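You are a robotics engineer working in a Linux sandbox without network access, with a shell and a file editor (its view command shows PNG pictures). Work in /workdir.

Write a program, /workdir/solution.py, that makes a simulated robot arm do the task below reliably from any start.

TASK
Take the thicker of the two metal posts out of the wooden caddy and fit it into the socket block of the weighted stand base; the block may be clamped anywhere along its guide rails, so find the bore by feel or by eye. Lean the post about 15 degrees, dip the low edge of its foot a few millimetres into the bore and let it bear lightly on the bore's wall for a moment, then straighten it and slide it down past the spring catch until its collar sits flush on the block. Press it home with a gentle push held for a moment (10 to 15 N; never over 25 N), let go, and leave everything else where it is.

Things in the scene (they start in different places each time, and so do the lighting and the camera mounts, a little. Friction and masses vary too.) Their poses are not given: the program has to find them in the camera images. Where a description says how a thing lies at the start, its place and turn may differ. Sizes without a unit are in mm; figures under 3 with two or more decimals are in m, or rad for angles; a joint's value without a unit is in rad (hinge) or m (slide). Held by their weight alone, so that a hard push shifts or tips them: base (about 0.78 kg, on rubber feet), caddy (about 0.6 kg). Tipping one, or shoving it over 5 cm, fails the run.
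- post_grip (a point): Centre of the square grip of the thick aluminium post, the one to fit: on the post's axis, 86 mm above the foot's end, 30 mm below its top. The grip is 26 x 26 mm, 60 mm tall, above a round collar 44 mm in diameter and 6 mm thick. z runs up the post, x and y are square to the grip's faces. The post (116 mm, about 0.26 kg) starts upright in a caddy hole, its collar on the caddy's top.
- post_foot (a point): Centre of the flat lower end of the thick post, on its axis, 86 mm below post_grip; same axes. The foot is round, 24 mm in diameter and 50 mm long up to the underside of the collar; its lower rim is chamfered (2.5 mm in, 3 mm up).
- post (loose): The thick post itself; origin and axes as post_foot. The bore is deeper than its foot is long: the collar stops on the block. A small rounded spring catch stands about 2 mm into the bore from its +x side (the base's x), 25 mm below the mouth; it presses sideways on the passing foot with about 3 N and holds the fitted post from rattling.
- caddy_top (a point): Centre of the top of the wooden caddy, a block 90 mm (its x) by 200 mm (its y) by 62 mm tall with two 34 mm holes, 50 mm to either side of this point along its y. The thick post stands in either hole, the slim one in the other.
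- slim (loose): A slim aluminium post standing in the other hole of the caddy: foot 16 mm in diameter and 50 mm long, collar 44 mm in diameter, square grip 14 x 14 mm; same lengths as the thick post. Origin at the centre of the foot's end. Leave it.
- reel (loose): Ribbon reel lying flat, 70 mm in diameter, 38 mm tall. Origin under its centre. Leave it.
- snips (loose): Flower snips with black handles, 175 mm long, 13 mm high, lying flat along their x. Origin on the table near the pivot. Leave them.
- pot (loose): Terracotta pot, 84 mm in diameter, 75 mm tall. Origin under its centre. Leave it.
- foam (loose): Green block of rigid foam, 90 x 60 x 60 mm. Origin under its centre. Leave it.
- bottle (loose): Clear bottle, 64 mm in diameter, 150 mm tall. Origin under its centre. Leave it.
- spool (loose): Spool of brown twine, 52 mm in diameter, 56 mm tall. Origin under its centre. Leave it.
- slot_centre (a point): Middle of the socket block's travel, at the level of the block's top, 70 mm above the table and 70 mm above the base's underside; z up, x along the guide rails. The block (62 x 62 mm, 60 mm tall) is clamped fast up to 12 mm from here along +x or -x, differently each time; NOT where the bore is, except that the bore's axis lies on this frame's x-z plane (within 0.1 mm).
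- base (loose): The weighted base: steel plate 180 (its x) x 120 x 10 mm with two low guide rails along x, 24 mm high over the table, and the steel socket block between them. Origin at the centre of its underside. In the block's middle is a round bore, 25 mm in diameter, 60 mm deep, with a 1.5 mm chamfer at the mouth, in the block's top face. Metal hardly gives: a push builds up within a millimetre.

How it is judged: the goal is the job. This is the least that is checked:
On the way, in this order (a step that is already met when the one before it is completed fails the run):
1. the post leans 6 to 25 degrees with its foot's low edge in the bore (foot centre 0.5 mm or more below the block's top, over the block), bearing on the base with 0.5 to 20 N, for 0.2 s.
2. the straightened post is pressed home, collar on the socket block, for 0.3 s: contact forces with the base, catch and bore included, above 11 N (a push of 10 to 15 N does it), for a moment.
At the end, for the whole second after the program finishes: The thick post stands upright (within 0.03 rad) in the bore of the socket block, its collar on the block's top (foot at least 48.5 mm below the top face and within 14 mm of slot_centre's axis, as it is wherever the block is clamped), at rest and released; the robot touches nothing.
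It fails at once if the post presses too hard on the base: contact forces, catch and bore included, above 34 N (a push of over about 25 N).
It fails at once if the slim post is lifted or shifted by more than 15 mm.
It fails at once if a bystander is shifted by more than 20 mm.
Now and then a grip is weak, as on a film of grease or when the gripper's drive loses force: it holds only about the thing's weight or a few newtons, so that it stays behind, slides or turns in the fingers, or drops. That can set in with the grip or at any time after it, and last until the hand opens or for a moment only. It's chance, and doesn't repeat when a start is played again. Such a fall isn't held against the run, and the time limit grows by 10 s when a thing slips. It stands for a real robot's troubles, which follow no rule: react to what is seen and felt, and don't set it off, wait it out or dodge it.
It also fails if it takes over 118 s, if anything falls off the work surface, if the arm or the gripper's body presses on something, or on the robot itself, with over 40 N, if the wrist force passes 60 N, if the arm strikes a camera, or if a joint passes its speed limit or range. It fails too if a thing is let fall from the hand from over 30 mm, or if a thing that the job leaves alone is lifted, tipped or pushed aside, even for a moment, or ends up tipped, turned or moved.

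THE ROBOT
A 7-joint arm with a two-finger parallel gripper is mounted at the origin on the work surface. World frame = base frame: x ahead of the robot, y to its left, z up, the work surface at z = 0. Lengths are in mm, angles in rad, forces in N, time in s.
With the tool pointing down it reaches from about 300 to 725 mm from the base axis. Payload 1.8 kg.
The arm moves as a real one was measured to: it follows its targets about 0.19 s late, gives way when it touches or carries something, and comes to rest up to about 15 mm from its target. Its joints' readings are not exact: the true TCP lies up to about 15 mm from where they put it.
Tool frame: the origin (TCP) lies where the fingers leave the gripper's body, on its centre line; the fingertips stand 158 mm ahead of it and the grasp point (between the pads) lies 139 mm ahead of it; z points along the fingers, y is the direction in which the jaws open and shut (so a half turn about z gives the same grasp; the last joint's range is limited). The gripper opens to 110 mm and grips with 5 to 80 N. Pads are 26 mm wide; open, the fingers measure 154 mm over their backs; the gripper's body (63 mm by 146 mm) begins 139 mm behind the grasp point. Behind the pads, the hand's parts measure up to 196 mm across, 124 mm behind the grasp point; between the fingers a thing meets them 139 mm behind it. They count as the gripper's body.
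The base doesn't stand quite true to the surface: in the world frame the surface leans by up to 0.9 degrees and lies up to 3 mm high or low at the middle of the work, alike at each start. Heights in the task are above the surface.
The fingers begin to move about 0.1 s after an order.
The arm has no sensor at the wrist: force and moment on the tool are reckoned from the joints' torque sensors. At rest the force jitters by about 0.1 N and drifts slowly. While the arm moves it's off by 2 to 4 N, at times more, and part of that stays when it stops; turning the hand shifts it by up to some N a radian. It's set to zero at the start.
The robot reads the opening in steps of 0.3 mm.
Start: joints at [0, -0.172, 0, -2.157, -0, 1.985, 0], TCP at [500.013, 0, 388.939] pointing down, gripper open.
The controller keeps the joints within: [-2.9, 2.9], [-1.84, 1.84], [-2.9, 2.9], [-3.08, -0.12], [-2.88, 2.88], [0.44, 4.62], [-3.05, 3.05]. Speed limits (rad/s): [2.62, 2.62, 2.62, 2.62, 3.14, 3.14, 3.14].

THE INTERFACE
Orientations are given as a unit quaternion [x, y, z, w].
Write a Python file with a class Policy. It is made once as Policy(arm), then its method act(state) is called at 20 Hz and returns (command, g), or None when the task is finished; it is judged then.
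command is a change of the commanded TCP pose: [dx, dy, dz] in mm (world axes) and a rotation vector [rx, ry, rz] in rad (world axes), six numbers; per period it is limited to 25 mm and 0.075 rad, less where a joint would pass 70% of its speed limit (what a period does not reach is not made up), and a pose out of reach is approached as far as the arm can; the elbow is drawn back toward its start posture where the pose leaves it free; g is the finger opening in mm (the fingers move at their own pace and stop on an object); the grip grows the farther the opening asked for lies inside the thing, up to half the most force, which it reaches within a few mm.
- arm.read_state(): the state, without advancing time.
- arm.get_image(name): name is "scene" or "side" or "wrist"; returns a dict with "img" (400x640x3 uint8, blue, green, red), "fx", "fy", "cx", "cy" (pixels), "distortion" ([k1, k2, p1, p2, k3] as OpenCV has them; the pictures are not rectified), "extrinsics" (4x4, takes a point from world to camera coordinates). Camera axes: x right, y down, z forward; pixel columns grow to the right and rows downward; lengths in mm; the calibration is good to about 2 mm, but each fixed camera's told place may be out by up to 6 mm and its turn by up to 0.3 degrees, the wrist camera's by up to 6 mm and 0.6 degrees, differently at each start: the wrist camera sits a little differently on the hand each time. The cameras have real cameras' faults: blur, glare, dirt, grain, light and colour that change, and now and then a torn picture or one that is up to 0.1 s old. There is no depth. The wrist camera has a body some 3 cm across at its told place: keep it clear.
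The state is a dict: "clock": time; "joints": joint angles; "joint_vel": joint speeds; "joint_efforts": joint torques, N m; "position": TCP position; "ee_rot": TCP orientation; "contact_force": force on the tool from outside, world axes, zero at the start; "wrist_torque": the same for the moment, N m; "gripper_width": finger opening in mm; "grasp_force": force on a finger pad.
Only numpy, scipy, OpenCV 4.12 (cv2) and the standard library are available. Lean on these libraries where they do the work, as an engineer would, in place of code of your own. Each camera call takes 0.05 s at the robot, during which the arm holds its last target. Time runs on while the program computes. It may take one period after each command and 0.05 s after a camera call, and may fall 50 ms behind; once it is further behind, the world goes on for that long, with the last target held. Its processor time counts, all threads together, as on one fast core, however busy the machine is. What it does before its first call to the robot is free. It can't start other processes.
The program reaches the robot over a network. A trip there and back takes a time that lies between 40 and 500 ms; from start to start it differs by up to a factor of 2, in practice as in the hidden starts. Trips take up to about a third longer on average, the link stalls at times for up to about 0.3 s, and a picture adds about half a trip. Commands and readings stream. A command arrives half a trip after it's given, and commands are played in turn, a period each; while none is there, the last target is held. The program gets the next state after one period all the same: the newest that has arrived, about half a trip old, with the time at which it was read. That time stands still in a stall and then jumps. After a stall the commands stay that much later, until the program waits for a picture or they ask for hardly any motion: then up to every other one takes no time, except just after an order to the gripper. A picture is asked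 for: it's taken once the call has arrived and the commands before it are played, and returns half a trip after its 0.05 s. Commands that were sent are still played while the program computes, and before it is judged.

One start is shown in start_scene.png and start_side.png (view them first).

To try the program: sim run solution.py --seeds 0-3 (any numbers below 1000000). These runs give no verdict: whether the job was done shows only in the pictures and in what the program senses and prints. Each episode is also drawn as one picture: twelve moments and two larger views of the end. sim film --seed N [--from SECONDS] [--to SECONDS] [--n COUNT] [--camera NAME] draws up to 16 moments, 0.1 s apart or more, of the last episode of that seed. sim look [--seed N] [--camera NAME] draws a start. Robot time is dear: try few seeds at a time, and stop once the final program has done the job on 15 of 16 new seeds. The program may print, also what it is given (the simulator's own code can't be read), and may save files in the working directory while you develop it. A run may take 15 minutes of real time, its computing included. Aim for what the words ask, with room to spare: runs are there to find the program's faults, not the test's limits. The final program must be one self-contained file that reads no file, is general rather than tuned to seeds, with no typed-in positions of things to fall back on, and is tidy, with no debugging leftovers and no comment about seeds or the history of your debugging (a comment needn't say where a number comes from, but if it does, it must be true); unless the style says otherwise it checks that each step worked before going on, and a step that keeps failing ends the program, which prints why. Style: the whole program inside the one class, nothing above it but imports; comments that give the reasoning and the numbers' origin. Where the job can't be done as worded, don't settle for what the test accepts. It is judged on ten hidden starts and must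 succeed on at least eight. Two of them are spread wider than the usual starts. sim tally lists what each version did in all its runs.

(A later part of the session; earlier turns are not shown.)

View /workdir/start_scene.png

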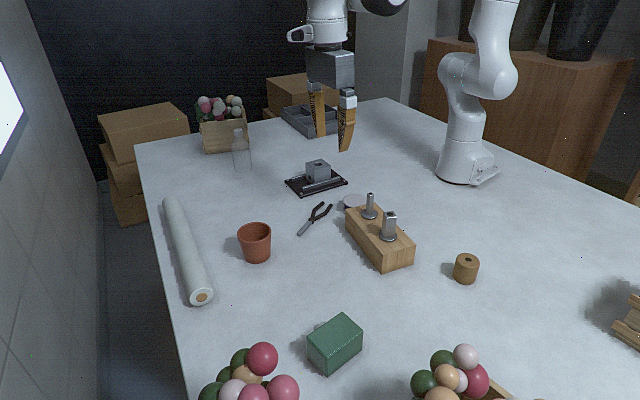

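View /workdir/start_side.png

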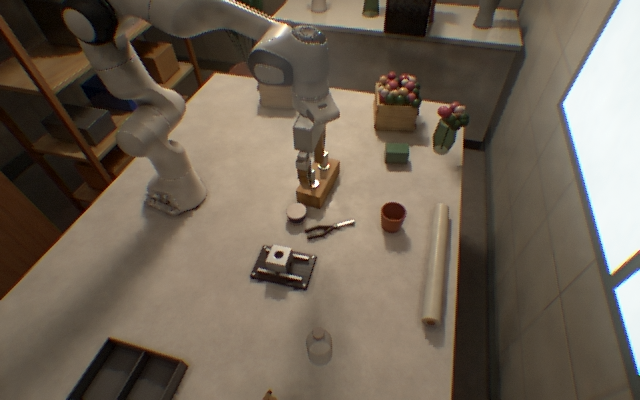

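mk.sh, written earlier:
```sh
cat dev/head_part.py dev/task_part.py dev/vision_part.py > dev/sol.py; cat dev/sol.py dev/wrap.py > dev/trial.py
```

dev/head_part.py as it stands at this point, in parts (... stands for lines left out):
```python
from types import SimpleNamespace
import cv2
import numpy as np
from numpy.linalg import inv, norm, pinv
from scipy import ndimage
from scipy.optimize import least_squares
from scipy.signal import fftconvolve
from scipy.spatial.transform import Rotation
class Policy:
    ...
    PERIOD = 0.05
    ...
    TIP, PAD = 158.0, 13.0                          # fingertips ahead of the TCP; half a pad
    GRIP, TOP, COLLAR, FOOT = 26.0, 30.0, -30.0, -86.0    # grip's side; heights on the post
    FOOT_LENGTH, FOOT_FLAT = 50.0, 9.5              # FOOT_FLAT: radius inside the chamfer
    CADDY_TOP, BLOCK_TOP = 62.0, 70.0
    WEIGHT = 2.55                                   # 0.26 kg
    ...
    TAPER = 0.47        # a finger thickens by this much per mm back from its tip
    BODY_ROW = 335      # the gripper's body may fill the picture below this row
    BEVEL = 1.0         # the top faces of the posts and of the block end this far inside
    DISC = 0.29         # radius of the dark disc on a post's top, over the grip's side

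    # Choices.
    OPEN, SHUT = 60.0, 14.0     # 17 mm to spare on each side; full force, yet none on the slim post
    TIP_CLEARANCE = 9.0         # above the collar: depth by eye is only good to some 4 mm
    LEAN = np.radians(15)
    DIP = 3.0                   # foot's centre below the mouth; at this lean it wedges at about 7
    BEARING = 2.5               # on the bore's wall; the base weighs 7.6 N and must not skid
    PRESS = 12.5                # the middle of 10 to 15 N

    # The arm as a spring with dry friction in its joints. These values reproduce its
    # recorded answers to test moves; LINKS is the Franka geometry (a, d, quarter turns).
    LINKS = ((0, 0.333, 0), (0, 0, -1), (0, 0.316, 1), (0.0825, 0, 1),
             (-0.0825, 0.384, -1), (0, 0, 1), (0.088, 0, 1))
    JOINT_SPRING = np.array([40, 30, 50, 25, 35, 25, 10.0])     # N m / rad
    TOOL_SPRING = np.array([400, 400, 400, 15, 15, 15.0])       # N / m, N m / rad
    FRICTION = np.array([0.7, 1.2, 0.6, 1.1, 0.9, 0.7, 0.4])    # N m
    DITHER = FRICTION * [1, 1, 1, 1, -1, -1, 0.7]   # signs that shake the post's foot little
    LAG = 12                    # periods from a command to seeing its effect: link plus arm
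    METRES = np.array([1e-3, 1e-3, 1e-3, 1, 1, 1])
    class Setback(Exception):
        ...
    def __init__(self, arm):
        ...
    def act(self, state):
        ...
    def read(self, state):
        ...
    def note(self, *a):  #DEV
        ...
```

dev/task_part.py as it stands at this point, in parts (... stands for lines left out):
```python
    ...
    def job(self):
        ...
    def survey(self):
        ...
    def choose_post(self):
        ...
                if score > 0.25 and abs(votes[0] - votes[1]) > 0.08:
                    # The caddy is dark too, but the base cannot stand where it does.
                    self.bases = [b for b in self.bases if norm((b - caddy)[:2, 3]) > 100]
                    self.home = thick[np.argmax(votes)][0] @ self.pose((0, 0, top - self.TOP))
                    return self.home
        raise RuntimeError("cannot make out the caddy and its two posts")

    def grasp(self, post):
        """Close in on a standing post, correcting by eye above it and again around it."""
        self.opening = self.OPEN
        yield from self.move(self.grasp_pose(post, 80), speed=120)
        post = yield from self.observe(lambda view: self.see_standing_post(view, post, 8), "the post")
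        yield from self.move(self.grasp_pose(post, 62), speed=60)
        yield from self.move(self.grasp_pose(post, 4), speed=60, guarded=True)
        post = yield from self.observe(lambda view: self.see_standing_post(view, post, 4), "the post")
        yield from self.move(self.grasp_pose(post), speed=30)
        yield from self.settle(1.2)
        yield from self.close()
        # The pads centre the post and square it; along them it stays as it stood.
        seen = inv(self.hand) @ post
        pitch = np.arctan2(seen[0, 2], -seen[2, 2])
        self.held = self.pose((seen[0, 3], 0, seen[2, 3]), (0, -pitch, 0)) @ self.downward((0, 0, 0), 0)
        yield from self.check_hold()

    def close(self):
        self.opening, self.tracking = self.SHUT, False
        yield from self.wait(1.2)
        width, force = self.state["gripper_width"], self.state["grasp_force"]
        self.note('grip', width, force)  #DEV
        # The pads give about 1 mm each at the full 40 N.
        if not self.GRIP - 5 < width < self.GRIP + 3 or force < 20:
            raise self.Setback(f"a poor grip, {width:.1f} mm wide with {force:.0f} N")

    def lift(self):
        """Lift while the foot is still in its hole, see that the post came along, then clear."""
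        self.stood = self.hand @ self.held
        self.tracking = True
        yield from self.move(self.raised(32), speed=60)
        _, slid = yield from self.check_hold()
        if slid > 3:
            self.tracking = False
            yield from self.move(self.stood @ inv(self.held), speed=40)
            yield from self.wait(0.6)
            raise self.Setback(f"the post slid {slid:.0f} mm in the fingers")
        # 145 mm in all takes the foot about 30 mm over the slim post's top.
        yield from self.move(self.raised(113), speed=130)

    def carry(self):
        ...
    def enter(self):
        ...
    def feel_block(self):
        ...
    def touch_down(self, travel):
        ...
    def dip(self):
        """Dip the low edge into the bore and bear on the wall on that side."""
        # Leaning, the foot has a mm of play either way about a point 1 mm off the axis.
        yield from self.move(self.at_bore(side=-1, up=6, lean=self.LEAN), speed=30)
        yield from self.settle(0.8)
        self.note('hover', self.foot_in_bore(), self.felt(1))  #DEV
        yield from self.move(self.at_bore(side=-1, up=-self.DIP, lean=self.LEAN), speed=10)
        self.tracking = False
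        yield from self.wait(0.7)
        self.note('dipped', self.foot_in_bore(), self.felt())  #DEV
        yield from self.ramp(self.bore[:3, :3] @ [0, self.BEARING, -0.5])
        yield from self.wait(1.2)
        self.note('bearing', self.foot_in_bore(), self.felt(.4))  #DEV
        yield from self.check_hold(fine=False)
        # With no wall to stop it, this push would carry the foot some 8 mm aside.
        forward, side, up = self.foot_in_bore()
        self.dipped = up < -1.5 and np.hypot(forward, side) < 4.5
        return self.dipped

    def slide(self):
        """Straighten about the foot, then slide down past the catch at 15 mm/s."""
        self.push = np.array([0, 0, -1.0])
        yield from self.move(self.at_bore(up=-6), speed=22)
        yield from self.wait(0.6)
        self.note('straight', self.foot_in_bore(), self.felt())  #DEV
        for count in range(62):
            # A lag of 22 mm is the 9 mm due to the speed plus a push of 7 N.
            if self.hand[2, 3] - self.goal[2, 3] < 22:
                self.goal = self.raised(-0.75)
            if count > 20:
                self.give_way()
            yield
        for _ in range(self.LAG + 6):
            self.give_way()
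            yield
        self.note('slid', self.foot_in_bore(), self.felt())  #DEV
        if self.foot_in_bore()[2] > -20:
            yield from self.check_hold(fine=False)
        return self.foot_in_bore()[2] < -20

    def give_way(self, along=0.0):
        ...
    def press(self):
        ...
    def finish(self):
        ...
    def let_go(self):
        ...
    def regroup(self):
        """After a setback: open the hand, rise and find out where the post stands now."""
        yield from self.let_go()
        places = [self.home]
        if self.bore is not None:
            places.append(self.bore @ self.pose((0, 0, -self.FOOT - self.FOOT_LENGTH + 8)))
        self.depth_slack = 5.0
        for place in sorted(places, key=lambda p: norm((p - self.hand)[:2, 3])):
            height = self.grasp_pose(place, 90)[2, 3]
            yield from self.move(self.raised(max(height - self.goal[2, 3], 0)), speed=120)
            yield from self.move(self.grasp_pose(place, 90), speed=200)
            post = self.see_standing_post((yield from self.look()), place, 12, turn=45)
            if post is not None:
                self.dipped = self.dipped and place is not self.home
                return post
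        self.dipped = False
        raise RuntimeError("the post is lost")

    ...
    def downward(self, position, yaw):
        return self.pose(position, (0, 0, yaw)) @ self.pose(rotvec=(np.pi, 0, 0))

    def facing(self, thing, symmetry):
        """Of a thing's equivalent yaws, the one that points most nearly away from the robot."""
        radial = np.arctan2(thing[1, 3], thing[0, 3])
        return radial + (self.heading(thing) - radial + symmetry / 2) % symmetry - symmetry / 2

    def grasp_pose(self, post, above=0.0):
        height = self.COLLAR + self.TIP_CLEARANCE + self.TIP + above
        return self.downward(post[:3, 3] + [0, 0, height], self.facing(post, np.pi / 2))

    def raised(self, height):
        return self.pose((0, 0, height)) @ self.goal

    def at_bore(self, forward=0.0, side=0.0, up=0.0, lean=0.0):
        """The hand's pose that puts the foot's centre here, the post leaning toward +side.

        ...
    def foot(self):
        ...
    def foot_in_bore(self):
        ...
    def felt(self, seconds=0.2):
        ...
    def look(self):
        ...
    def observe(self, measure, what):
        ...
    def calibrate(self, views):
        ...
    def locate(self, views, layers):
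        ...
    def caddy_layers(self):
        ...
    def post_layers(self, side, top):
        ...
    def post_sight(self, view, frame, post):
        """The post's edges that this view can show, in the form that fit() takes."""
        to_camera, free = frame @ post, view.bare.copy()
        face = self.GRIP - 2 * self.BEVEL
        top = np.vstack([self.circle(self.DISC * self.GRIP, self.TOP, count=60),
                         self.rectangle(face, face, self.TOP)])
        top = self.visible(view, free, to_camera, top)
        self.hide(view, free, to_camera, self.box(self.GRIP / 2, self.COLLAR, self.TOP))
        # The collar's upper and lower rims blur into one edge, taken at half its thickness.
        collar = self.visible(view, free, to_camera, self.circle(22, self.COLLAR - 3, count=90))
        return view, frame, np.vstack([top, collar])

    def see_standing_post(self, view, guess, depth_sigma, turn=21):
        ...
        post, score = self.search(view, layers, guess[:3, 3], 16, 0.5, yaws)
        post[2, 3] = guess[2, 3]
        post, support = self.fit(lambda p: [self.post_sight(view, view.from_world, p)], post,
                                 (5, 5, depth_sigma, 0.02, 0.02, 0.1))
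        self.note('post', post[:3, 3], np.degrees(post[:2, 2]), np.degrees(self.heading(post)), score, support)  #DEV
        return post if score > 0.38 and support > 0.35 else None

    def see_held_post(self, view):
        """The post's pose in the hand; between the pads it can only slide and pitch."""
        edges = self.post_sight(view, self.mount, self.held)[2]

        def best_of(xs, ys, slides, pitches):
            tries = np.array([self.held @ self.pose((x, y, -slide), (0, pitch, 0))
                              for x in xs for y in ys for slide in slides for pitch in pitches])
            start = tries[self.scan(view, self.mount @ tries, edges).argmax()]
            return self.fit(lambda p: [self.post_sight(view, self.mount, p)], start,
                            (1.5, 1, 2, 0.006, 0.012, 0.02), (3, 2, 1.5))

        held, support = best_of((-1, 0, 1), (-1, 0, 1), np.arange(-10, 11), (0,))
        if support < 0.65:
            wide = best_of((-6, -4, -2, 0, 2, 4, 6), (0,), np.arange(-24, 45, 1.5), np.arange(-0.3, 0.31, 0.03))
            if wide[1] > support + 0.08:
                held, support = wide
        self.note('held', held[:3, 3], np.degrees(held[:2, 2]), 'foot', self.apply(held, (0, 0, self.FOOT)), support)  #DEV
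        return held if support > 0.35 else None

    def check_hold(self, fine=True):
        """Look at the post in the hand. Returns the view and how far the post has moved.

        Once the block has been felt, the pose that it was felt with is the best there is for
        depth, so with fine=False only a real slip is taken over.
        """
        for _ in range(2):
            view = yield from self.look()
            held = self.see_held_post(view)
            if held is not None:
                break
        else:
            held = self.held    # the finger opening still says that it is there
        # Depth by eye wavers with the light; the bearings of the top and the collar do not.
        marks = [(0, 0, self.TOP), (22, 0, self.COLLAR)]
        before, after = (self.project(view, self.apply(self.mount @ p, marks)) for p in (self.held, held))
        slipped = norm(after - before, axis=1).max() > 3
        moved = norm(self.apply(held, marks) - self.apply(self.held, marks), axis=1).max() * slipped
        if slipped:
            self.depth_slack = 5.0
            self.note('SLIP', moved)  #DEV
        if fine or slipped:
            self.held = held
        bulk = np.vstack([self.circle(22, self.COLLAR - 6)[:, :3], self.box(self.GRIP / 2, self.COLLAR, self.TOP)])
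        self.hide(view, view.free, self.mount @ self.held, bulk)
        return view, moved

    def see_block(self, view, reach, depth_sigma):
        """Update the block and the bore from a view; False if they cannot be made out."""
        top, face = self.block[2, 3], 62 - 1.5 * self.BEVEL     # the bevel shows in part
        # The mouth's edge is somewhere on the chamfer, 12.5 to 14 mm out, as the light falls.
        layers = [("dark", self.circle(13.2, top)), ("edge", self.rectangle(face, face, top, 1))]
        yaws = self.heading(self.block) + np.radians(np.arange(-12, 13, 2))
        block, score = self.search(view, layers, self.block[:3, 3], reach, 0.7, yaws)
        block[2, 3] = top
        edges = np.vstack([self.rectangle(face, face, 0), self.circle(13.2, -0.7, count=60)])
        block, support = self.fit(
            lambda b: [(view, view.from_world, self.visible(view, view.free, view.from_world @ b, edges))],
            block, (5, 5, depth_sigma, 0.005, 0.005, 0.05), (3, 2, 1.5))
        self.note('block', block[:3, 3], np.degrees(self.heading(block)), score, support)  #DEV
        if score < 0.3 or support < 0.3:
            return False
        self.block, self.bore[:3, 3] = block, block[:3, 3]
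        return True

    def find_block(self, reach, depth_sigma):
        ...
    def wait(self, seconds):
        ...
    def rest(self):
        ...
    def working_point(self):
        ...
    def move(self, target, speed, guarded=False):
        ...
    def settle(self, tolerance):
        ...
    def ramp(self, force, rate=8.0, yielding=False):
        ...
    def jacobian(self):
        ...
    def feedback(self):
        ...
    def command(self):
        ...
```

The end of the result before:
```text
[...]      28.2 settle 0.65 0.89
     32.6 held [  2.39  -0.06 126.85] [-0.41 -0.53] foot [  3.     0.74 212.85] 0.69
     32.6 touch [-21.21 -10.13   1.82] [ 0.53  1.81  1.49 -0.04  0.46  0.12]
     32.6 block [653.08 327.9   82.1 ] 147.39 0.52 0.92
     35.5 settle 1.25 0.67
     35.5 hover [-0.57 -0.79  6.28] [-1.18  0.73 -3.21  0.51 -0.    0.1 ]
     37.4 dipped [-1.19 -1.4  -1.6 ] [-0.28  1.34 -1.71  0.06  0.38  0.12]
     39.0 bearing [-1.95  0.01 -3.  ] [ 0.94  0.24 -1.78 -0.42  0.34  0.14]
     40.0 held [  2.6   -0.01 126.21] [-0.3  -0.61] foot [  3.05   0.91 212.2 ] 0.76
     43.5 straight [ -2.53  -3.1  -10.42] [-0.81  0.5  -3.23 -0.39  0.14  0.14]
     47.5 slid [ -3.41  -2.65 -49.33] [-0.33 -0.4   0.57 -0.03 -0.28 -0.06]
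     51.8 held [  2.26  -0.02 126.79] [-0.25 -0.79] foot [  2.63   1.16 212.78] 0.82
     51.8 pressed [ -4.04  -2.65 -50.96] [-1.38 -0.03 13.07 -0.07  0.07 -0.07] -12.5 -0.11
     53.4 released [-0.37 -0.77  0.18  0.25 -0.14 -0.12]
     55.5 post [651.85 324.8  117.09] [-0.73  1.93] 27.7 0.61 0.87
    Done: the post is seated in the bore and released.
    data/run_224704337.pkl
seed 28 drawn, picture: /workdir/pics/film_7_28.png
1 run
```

```bash
cd /workdir; python3 dev/show.py data/run_224638657.pkl; mv a.png c.png; mv b.png d.png;  python3 dev/show.py data/run_224704337.pkl
```

View /workdir/c.png

View /workdir/d.png

View /workdir/a.png

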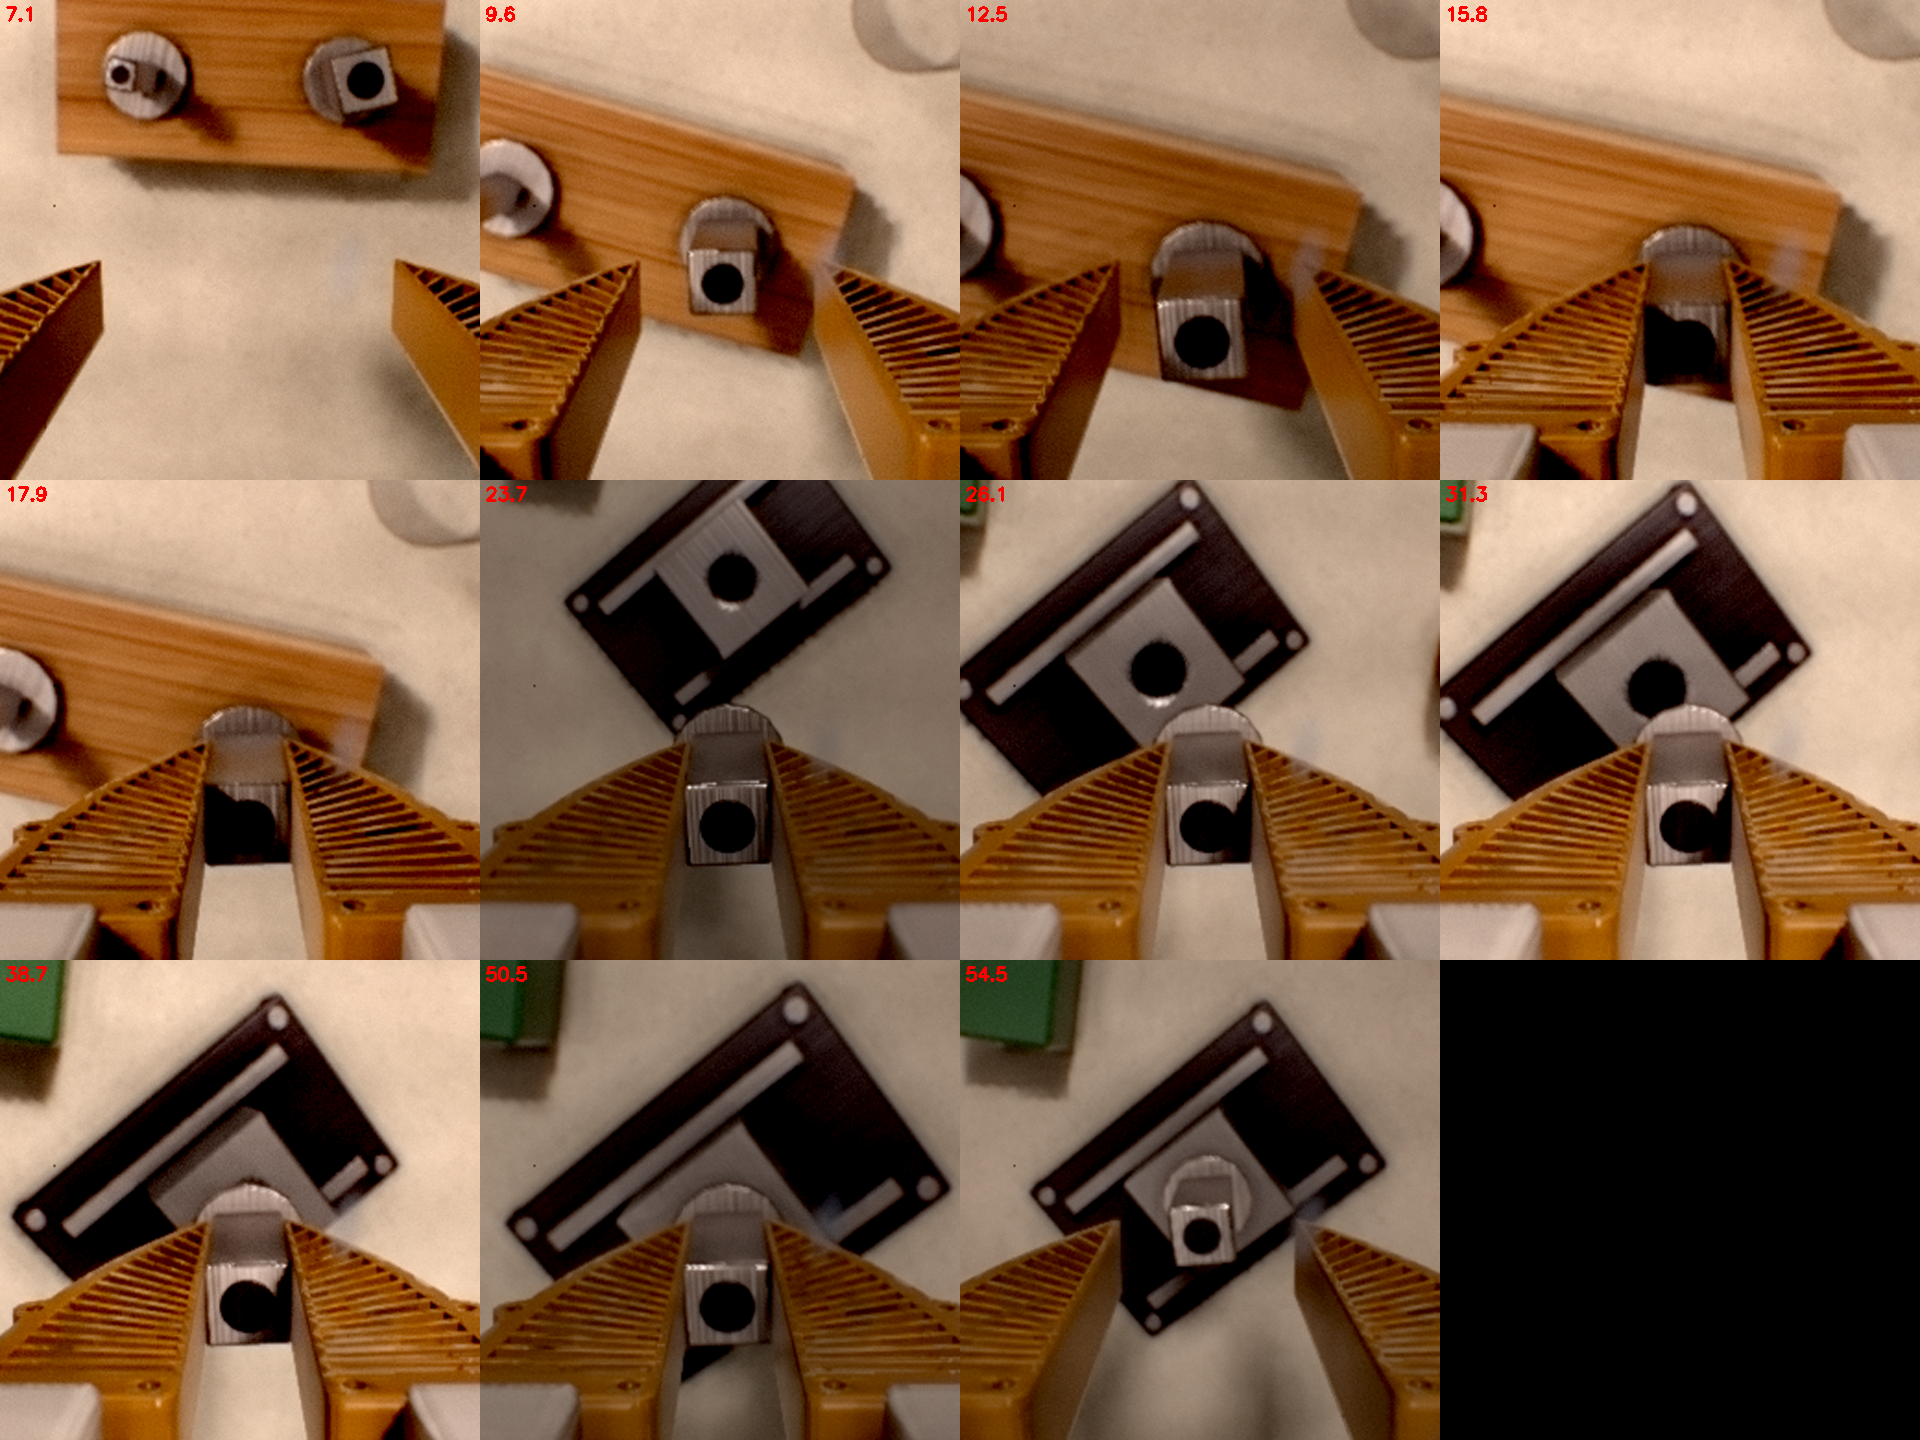

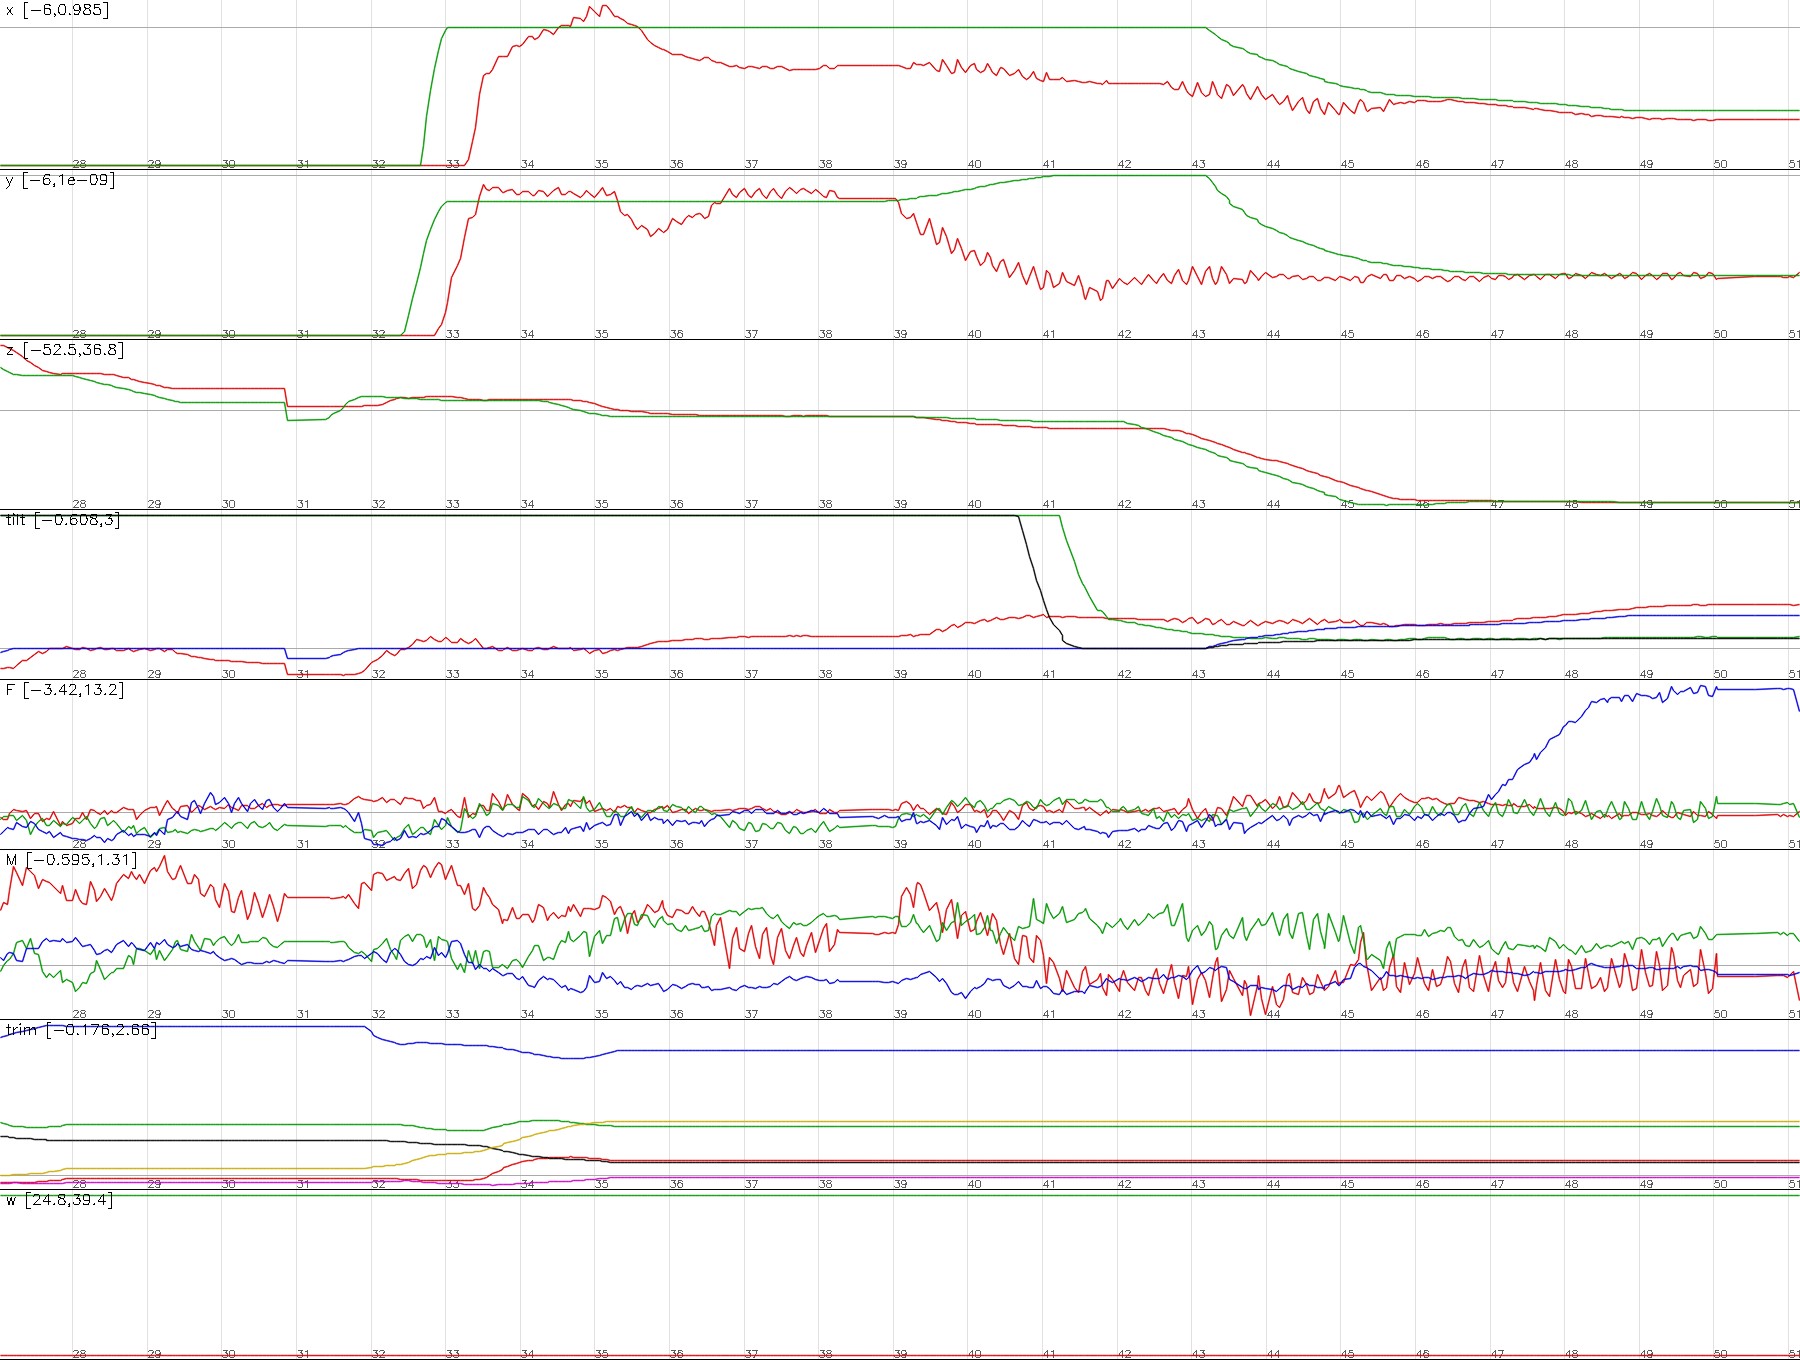

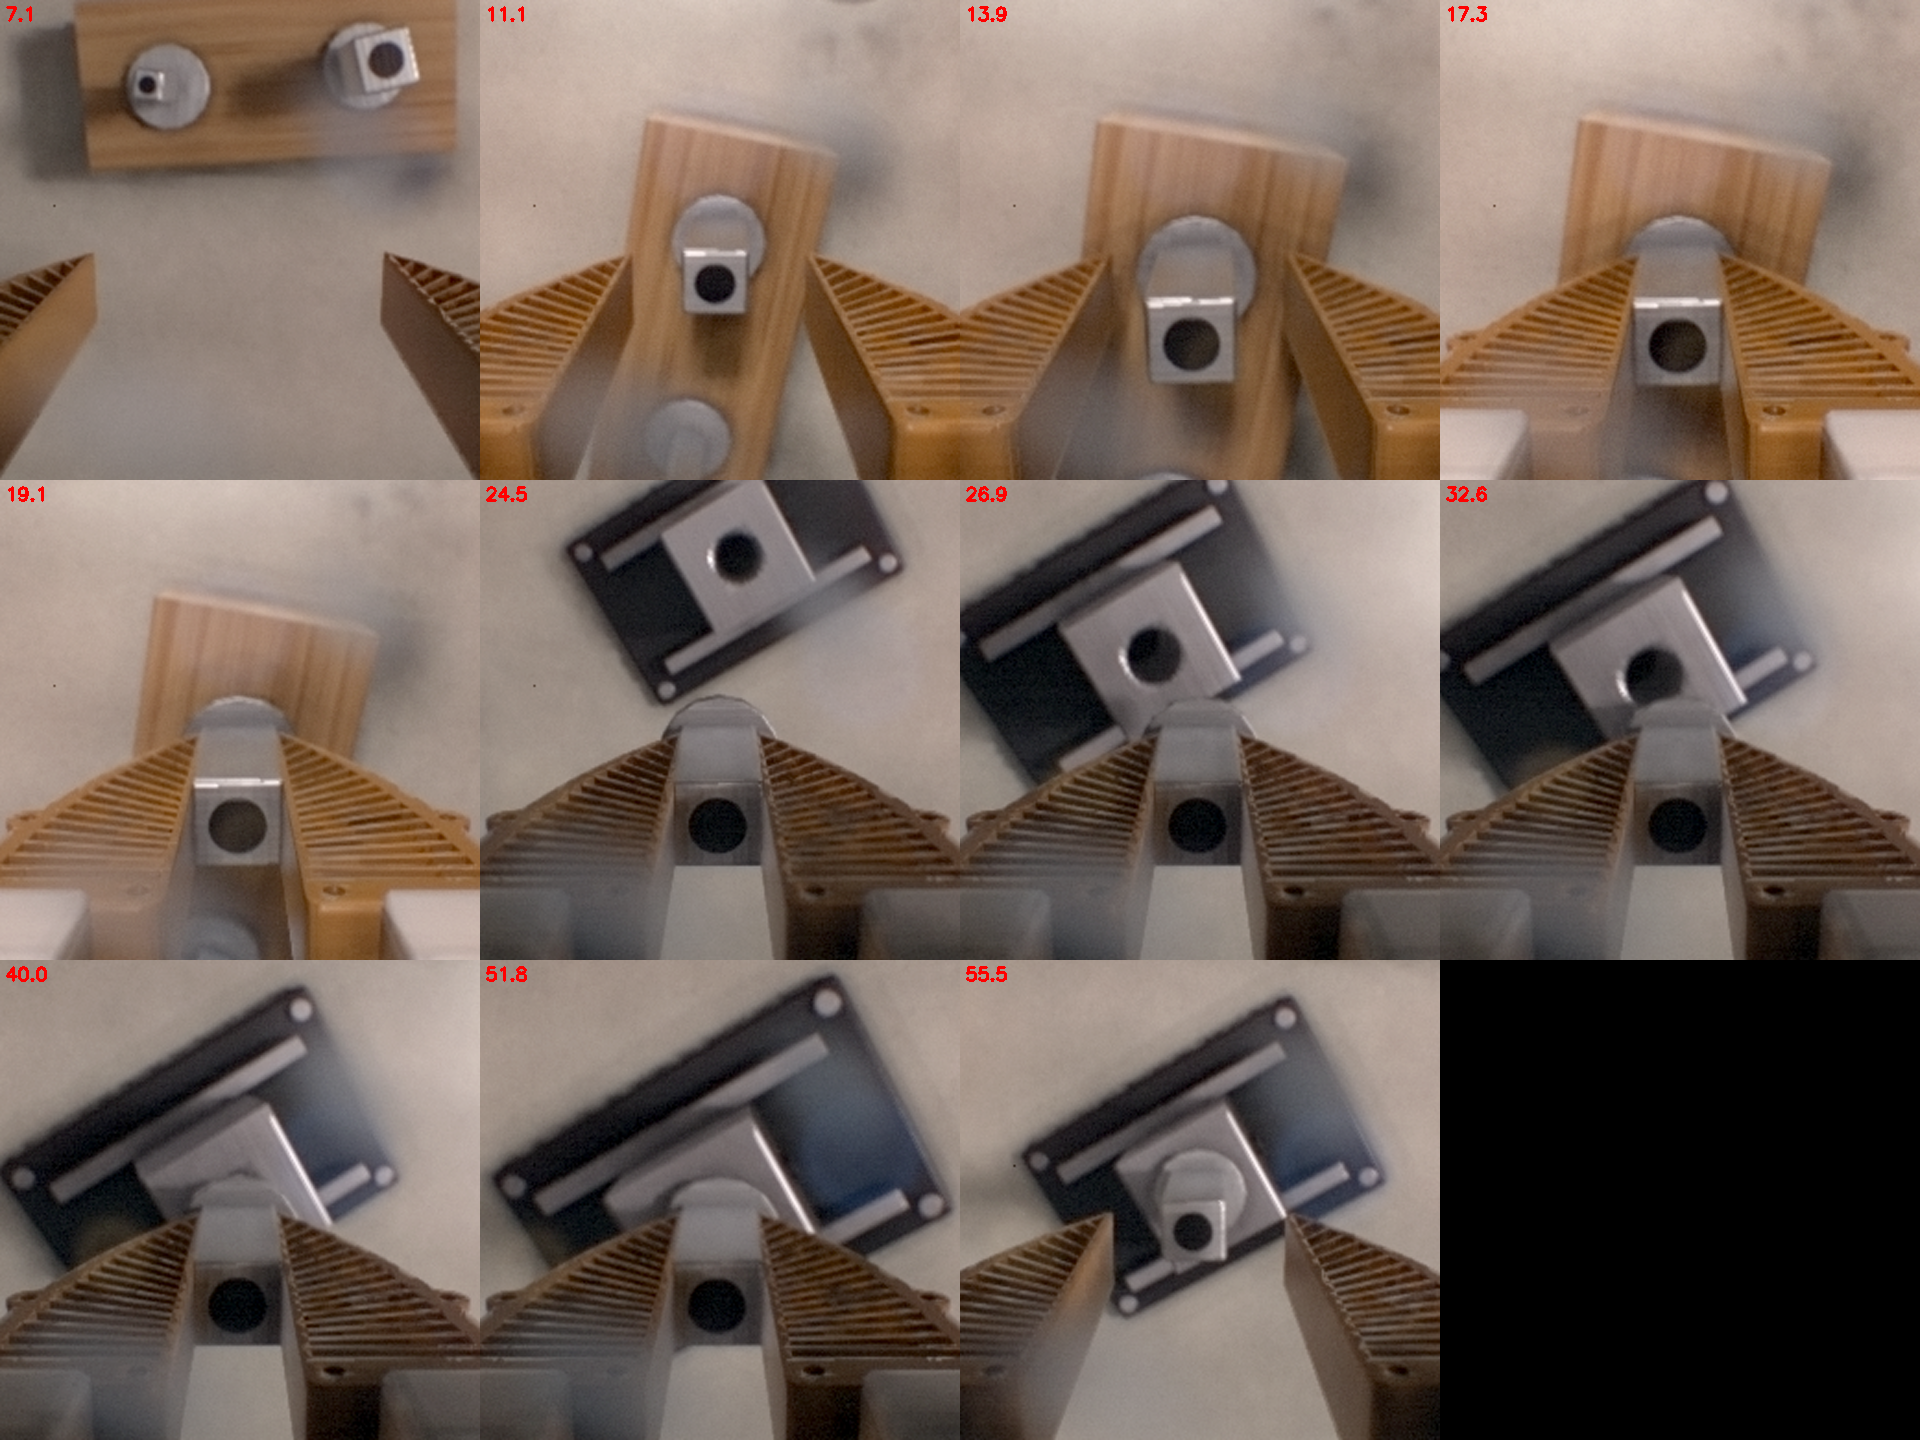

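```bash
cd /workdir; python3 - <<'E'
h=open('dev/head_part.py').read()
h=h.replace("    TIP_CLEARANCE = 9.0         # above the collar: depth by eye is only good to some 4 mm\n","    STRADDLE = 36.0             # clear of the 26 mm grip, but over the 44 mm collar\n")
open('dev/head_part.py','w').write(h)
s=open('dev/task_part.py').read()
def rep(a,b,new):
    global s
    i=s.index(a);j=s.index(b,i);s=s[:i]+new+s[j:]
rep("    def grasp(","    def close(",'''    def grasp(self, post):
        """Close in on a standing post by eye, feel for its collar, and grip just above that."""
        self.opening = self.OPEN
        yield from self.move(self.over_collar(post, 95), speed=120)
        post = yield from self.observe(lambda view: self.see_standing_post(view, post, 8), "the post")
        yield from self.move(self.over_collar(post, 75), speed=60)
        yield from self.move(self.over_collar(post, 20), speed=60, guarded=True)
        post = yield from self.observe(lambda view: self.see_standing_post(view, post, 4), "the post")
        yield from self.move(self.over_collar(post, 15), speed=30)
        yield from self.settle(1.5)
        # Depth by eye wavers by several mm with the light, so the height is felt.
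        self.opening = self.STRADDLE
        if not (yield from self.touch_down(40)):
            raise self.Setback("the fingertips found no collar")
        rise = self.apply(self.hand, (0, 0, self.TIP))[2] - self.COLLAR - post[2, 3]
        self.note('collar', rise, self.felt())  #DEV
        if rise > 14:
            raise self.Setback("the fingertips stopped short of the collar")
        post = self.pose((0, 0, rise)) @ post
        yield from self.move(self.over_collar(post, 4), speed=30)
        self.tracking = True
        yield from self.settle(1.5)
        yield from self.close()
        # The pads centre the post and square it; along them it stays as it stood.
        seen = inv(self.hand) @ post
        pitch = np.arctan2(seen[0, 2], -seen[2, 2])
        self.held = self.pose((seen[0, 3], 0, seen[2, 3]), (0, -pitch, 0)) @ self.downward((0, 0, 0), 0)
        self.note('held prior', self.held[:3, 3], np.degrees(self.held[:2, 2]))  #DEV
        self.held, _ = self.fit_held((yield from self.look()), np.arange(-4, 4.1, 0.5), (0,), (0,))

''')
s=s.replace("yield from self.wait(1.2)\n        width","yield from self.wait(1.0)\n        width")
rep("    def grasp_pose(","    def raised(",'''    def over_collar(self, post, height):
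        """The hand's pose square to a standing post, with the fingertips this far over its collar."""
        return self.downward(post[:3, 3] + [0, 0, self.COLLAR + height + self.TIP],
                             self.facing(post, np.pi / 2))

''')
s=s.replace("self.grasp_pose(place, 90)","self.over_collar(place, 100)")
rep("    def see_held_post(","    def see_block(",'''    def fit_held(self, view, shifts, slides, pitches):
        """The best pose of the post in the hand, and its support, starting from these changes."""
        edges = self.post_sight(view, self.mount, self.held)[2]
        tries = np.array([self.held @ self.pose((x, 0, -slide), (0, pitch, 0))
                          for x in shifts for slide in slides for pitch in pitches])
        start = tries[self.scan(view, self.mount @ tries, edges).argmax()]
        # Apparent sizes are a poor guide to depth, so the fit must leave that nearly alone.
        held, support = self.fit(lambda p: [self.post_sight(view, self.mount, p)], start,
                                 (1.5, 1, 0.05, 0.004, 0.012, 0.02), (3, 2, 1.5))
        self.note('held', held[:3, 3], np.degrees(held[:2, 2]), 'foot', self.apply(held, (0, 0, self.FOOT)), support)  #DEV
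        return held, support

    def check_hold(self):
        """Look at the post in the hand. Returns the view and how far the post has slipped."""
        view = yield from self.look()
        held, support = self.fit_held(view, (0,), (0,), (0,))
        marks = [(0, 0, self.TOP), (22, 0, self.COLLAR)]

        def change(pose):
            return norm(self.apply(pose, marks) - self.apply(self.held, marks), axis=1).max()

        slipped = 0.0
        if support < 0.6 or change(held) > 1.2:
            # Between the pads the post can slide along itself and pitch, and little else.
            for shifts, pitches in (((0,), (0,)), (range(-8, 9, 2), np.arange(-0.3, 0.31, 0.03))):
                other, backing = self.fit_held(view, shifts, np.arange(-30, 50, 1.25), pitches)
                if backing > support + (0.1 if len(pitches) > 1 else -0.02):
                    held, support = other, backing
                if support > 0.6:
                    break
            slipped = change(held) if support > 0.35 and change(held) > 2 else 0.0
        if slipped:
            print(f"The post slipped {slipped:.0f} mm in the fingers.")
            self.depth_slack = 5.0
        if support > 0.35:
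            self.held = held
        bulk = np.vstack([self.circle(22, self.COLLAR - 6)[:, :3], self.box(self.GRIP / 2, self.COLLAR, self.TOP)])
        self.hide(view, view.free, self.mount @ self.held, bulk)
        return view, slipped

''')
s=s.replace("check_hold(fine=False)","check_hold()")
s=s.replace("        self.depth_slack = 5.0\n        for place in","        for place in")
s=s.replace("self.rectangle(face, face, self.TOP)])","self.rectangle(face, face, self.TOP, 3)])")
open('dev/task_part.py','w').write(s)
E
sh dev/mk.sh; sim run dev/trial.py --seeds 100-102
```

```text
seed 100: ran (60.7 s, 2.23 s of it while the program computed)
  peaks (forces smoothed over 0.04 s; joint_speed as a share of its limit): {'wrist_N': 12.94, 'joint_speed': 0.3}
  printed:
      1.8 mount [ 0.33  3.21 -0.56 -0.   -0.01  0.01] 0.95
      1.8 locate 568.0 -192.0 24.0 0.5
      1.8 locate 608.0 -276.0 24.0 0.29
      1.8 locate 520.0 -100.0 30.0 0.25
      1.8 locate 452.0 228.0 150.0 0.46
      1.8 locate 576.0 -176.0 114.0 0.29
      1.8 locate 604.0 -248.0 114.0 0.28
      6.6 caddy [ 574.  -193.5    0. ] 25.5 0.73 [0.57 0.4 ] [0.3 0.5]
     10.8 post [ 590.14 -233.44  102.67] [-0.67  2.  ] 33.06 0.76 0.97
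     13.5 post [ 590.26 -231.54  105.09] [-0.49  1.58] 32.51 0.79 0.97
     14.5 settle 0.65 0.78
     17.2 collar 3.01 [-3.1   2.49  6.79  0.07  0.09 -0.05]
     18.5 settle 0.65 1.38
     19.5 grip 24.48 39.79
     19.5 held prior [ -0.66   0.   131.41] [-1.68 -0.  ]
     20.5 held [  0.89  -0.32 131.36] [-1.26 -0.12] foot [  2.79  -0.14 217.34] 0.86
     22.4 held [  1.6   -0.28 131.35] [-2.44 -0.21] foot [  5.25   0.04 217.27] 0.84
     22.4 held [  1.33  -0.25 132.6 ] [-2.64 -0.21] foot [  5.28   0.06 218.51] 0.78
     27.2 held [  1.71  -0.18 131.34] [-2.71 -0.07] foot [  5.77  -0.08 217.24] 0.69
     27.2 block [468.95 224.42  77.07] 147.97 0.65 0.9
     29.6 held [  1.5   -0.39 131.35] [-2.79 -0.1 ] foot [  5.69  -0.24 217.24] 0.89
     29.6 block [468.07 228.99  77.39] 148.24 0.66 0.93
     31.4 settle 1.0 0.89
     36.1 held [  1.4   -0.4  131.35] [-2.46 -0.16] foot [  5.1   -0.16 217.27] 0.78
     36.1 touch [-20.3  -11.27  -1.69] [ 0.94  1.96  3.79  0.21  0.27 -0.01]
     36.1 block [466.76 229.    73.26] 148.15 0.5 0.76
     38.4 settle 0.75 0.49
     38.4 hover [-0.13 -1.01  5.53] [-0.46  0.7  -0.76  0.56  0.19 -0.02]
     40.4 dipped [-0.8  -1.38 -3.05] [ 0.18  1.83 -1.51  0.55  0.25 -0.02]
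     41.9 bearing [-0.48 -0.48 -3.1 ] [ 0.74  0.39 -0.81  0.1   0.08 -0.01]
     43.2 held [  1.63  -0.48 131.33] [-2.55 -0.22] foot [  5.46  -0.15 217.25] 0.74
     46.7 straight [-1.23 -1.98 -8.04] [ 0.57  1.89 -1.28 -0.2  -0.11  0.01]
     50.7 slid [ -1.48  -2.11 -49.48] [ 0.03  0.17  2.56 -0.1  -0.02  0.02]
     55.0 held [  1.84  -0.14 131.32] [-3.55 -0.11] foot [  7.18   0.03 217.15] 0.51
     55.0 held [  1.84  -0.14 131.32] [-3.55 -0.11] foot [  7.18   0.03 217.15] 0.51
     55.0 held [  3.18  -0.27 127.51] [-2.45 -0.14] foot [  6.86  -0.06 213.43] 0.6
     55.0 pressed [ -0.2   -2.08 -50.07] [-1.08 -0.75 13.4  -0.14  0.03 -0.01] -11.89 -0.03
     57.0 released [-0.15 -0.24  1.24  0.04 -0.09 -0.01]
     59.2 post [465.47 226.18 110.16] [-0.68  1.51] 16.83 0.6 0.79
    Done: the post is seated in the bore and released.
    data/run_224840094.pkl
seed 101: ran (81.31 s, 2.75 s of it while the program computed)
  peaks (forces smoothed over 0.04 s; joint_speed as a share of its limit): {'wrist_N': 13.42, 'joint_speed': 0.19}
  printed:
      2.0 mount [-2.8   2.63 -1.76 -0.    0.01 -0.01] 0.94
      2.0 locate 568.0 220.0 18.0 0.54
      2.0 locate 592.0 120.0 12.0 0.27
      2.0 locate 548.0 288.0 18.0 0.22
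      2.0 locate 472.0 -116.0 6.0 0.53
      2.0 locate 576.0 248.0 108.0 0.29
      2.0 locate 596.0 180.0 102.0 0.23
      6.7 caddy [571. 220.   0.] 16.5 0.67 [0.26 0.54] [0.49 0.32]
      9.2 post [552.29 270.58 102.81] [-0.52  1.02] 20.39 0.67 0.89
     12.1 post [551.48 271.19 104.94] [0.14 0.96] 13.61 0.71 0.8
     13.8 settle 0.65 0.69
     17.2 collar -3.38 [-2.5  -0.19  6.06 -0.29 -0.53  0.  ]
     18.4 settle 0.65 1.2
     19.5 grip 24.48 39.8
     19.5 held prior [ -0.1    0.   131.77] [ 0.28 -0.  ]
     20.6 held [ -0.73   0.05 131.76] [-0.6  -0.05] foot [  0.17   0.12 217.76] 0.65
     22.4 held [ -0.95   0.01 131.76] [-0.26 -0.1 ] foot [ -0.56   0.15 217.76] 0.6
     22.4 held [ -0.95   0.01 131.76] [-0.26 -0.1 ] foot [ -0.56   0.15 217.76] 0.6
     22.4 held [  1.34   0.22 127.99] [-1.16 -0.  ] foot [  3.08   0.22 213.97] 0.71
    The post slipped 5 mm in the fingers.
    Setback: the post slid 5 mm in the fingers.
     25.5 released [-1.34  0.24  0.59 -0.08 -0.42  0.01]
     28.5 post [551.32 270.19 103.28] [-0.4   0.98] 20.11 0.67 0.88
     30.2 post [551.39 270.07 102.81] [-0.6   0.95] 20.17 0.67 0.9
     33.1 post [550.54 270.83 104.77] [-0.19  0.76] 15.19 0.7 0.79
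     34.6 settle 0.65 0.28
     37.9 collar -3.13 [-2.29  1.13  5.69 -0.35 -0.16  0.2 ]
     39.1 settle 0.65 1.17
     40.2 grip 24.21 39.94
     40.2 held prior [ -0.25   0.   131.81] [-0.06 -0.  ]
     41.2 held [ -1.     0.02 131.81] [-0.63 -0.03] foot [ -0.05   0.05 217.81] 0.66
     43.1 held [ -1.24  -0.02 131.81] [-0.28 -0.07] foot [ -0.83   0.08 217.81] 0.63
     47.6 held [ -0.84   0.42 131.81] [ 0.   -0.02] foot [ -0.84   0.44 217.81] 0.6
     47.6 block [ 470.05 -119.72   80.95] 5.11 0.58 0.77
     49.9 held [ -0.2    0.35 131.81] [-0.88  0.  ] foot [  1.12   0.34 217.8 ] 0.6
     49.9 block [ 471.92 -115.49   87.18] 5.5 0.63 0.9
     51.1 settle 0.65 0.9
     56.4 held [ -0.22   0.43 131.81] [-0.9  -0.05] foot [  1.13   0.5  217.8 ] 0.55
     56.4 held [  0.11   0.39 130.55] [-0.69 -0.04] foot [  1.15   0.45 216.55] 0.58
     56.4 held [  1.29   0.31 124.27] [ 1.1  -0.08] foot [ -0.36   0.43 210.25] 0.72
    The post slipped 8 mm in the fingers.
     56.4 touch [-22.38  -6.94  -0.37] [-2.26  0.14  2.13  0.58 -0.46 -0.23]
     56.4 block [ 471.15 -115.27   84.35] 5.32 0.51 0.7
     59.5 settle 0.95 0.84
     59.5 hover [-0.64 -0.48  5.82] [-0.78  0.11 -2.75  0.71 -0.25 -0.02]
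     61.4 dipped [-2.04 -1.33 -2.18] [ 0.1  -0.88 -2.29  1.1   0.39 -0.21]
     63.0 bearing [-2.51  0.38 -3.84] [-1.15 -1.38 -2.34  0.55  0.22 -0.11]
     64.1 held [  1.41   0.35 124.27] [ 0.94 -0.15] foot [ -0.     0.57 210.26] 0.76
     67.6 straight [-3.11 -3.03 -8.09] [-0.36  1.9  -2.35 -0.53  0.28  0.45]
     71.6 slid [ -3.02  -2.76 -49.22] [-0.79  1.65  1.56 -0.41  0.03  0.23]
     75.9 held [  2.08   0.28 124.28] [-0.07 -0.1 ] foot [  2.18   0.44 210.28] 0.81
     75.9 held [  1.72   0.27 125.52] [-0.22 -0.09] foot [  2.06   0.41 211.52] 0.75
     75.9 pressed [ -1.29  -2.59 -49.9 ] [-0.93  1.22 13.08 -0.25  0.28  0.1 ] -12.29 -0.07
     77.6 released [ 0.35  0.65  0.65 -0.22 -0.04  0.16]
     79.8 post [ 467.95 -117.42  118.31] [0.21 0.87] -10.49 0.62 0.86
    Done: the post is seated in the bore and released.
    data/run_224857721.pkl
seed 102: ran (85.08 s, 3.16 s of it while the program computed)
  peaks (forces smoothed over 0.04 s; joint_speed as a share of its limit): {'wrist_N': 13.38, 'joint_speed': 0.23}
  printed:
      1.9 mount [-2.14 -3.71  3.77 -0.    0.    0.  ] 0.92
      1.9 locate 488.0 -188.0 12.0 0.58
      1.9 locate 508.0 -288.0 12.0 0.27
      1.9 locate 464.0 -88.0 12.0 0.25
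      1.9 locate 420.0 224.0 168.0 0.44
      1.9 locate 464.0 -148.0 102.0 0.31
      1.9 locate 484.0 -236.0 102.0 0.28
      7.3 caddy [ 488.  -192.5    0. ] 12.0 0.66 [0.34 0.54] [0.52 0.34]
      9.9 post [ 479.87 -134.71  120.87] [-0.85  0.52] 18.35 0.64 0.81
     12.8 post [ 478.82 -134.03  114.62] [-0.82  0.75] 22.18 0.66 0.89
     14.1 settle 0.65 0.71
     18.0 collar -8.93 [-1.57  0.66  5.06 -0.02  0.16  0.01]
     19.5 settle 0.9 1.41
     20.6 grip 24.21 39.91
     20.6 held prior [ -0.69   0.   132.38] [-0.41 -0.  ]
     21.8 held [ -2.09  -0.09 132.39] [ 0.4  -0.08] foot [ -2.7    0.02 218.39] 0.67
     23.8 held [ -1.65  -0.3  132.39] [-0.21 -0.04] foot [ -1.33  -0.24 218.39] 0.57
     23.8 held [ -1.65  -0.3  132.39] [-0.21 -0.04] foot [ -1.33  -0.24 218.39] 0.57
     23.8 held [  0.07  -0.37 126.15] [ 0.28 -0.04] foot [ -0.35  -0.31 212.15] 0.75
    The post slipped 7 mm in the fingers.
    Setback: the post slid 7 mm in the fingers.
     26.9 released [ 0.94  0.63  0.39 -0.11  0.08  0.  ]
     30.0 post [ 478.29 -136.32  109.4 ] [-0.28 -0.77] 18.03 0.67 0.78
     31.6 post [ 480.43 -136.83  114.64] [-1.76  0.66] 20.82 0.65 0.9
     34.5 post [ 480.09 -135.23  113.79] [-1.08  0.89] 23.44 0.72 0.83
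     35.7 settle 0.65 0.41
     39.5 collar -8.03 [-1.52  0.57  4.91 -0.    0.2   0.  ]
     40.8 settle 0.7 1.17
     41.8 grip 24.21 39.91
     41.8 held prior [ -0.51   0.   132.47] [-0.66 -0.  ]
     43.0 held [ -1.12  -0.35 132.47] [-1.46  0.02] foot [  1.07  -0.39 218.44] 0.61
     45.1 held [ -1.55  -0.32 132.48] [-1.04  0.01] foot [  0.02  -0.33 218.47] 0.67
     49.6 held [ -1.59  -0.27 132.48] [-0.87 -0.02] foot [ -0.28  -0.24 218.47] 0.67
     49.6 block [417.55 229.27  72.9 ] 165.7 0.67 0.81
     52.1 held [ -1.87  -0.31 132.48] [-0.81 -0.11] foot [ -0.66  -0.14 218.47] 0.85
     52.1 block [416.48 234.22  76.7 ] 164.68 0.65 0.84
     54.0 settle 1.3 0.97
     58.9 held [ -1.57  -0.31 132.48] [-0.79 -0.12] foot [ -0.39  -0.13 218.47] 0.62
     58.9 touch [-19.23 -11.49  -1.84] [-0.02  0.33  1.21  0.3   0.26 -0.01]
     58.9 block [415.63 234.67  72.4 ] 165.75 0.48 0.86
     61.6 settle 1.05 0.72
     61.6 hover [-0.18 -1.7   6.03] [ 0.07 -0.49 -3.02  0.68  0.31 -0.  ]
     63.5 dipped [-0.18 -1.22 -3.22] [ 0.36  0.12 -0.89  0.79  0.31 -0.01]
     65.1 bearing [-0.19 -0.03 -3.31] [ 0.46 -2.71 -1.54  0.41  0.06  0.03]
     66.4 held [ -1.38  -0.24 132.47] [-1.3  -0.15] foot [  0.57  -0.01 218.45] 0.58
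     66.4 held [ -1.38  -0.24 132.47] [-1.3  -0.15] foot [  0.57  -0.01 218.45] 0.58
     66.4 held [  1.75  -0.31 123.7 ] [-1.64 -0.11] foot [  4.21  -0.15 209.66] 0.67
     70.4 straight [-0.32 -1.74 -7.87] [ 0.32  0.72 -3.03 -0.11 -0.11  0.02]
     74.4 slid [ -0.72  -2.08 -49.39] [ 0.43  0.06  1.96 -0.02  0.17 -0.01]
     78.9 held [ -1.51  -0.32 132.47] [-1.57 -0.16] foot [  0.85  -0.08 218.44] 0.53
     78.9 held [ -1.51  -0.32 132.47] [-1.57 -0.16] foot [  0.85  -0.08 218.44] 0.53
     78.9 held [  0.18  -0.37 131.21] [-3.93 -0.13] foot [  6.07  -0.17 217.01] 0.53
     78.9 pressed [ -1.26  -1.93 -50.03] [-0.47 -0.73 12.65 -0.14  0.15 -0.  ] -12.08 -0.07
     81.0 released [ 1.13  0.2   0.23  0.09  0.07 -0.02]
     83.4 post [414.54 231.16 109.06] [-1.17  1.35] 27.72 0.59 0.91
    Done: the post is seated in the bore and released.
    data/run_224863476.pkl
seed 100 drawn, picture: /workdir/pics/film_10_100.png
seed 101 drawn, picture: /workdir/pics/film_10_101.png
seed 102 drawn, picture: /workdir/pics/film_10_102.png
3 run
```

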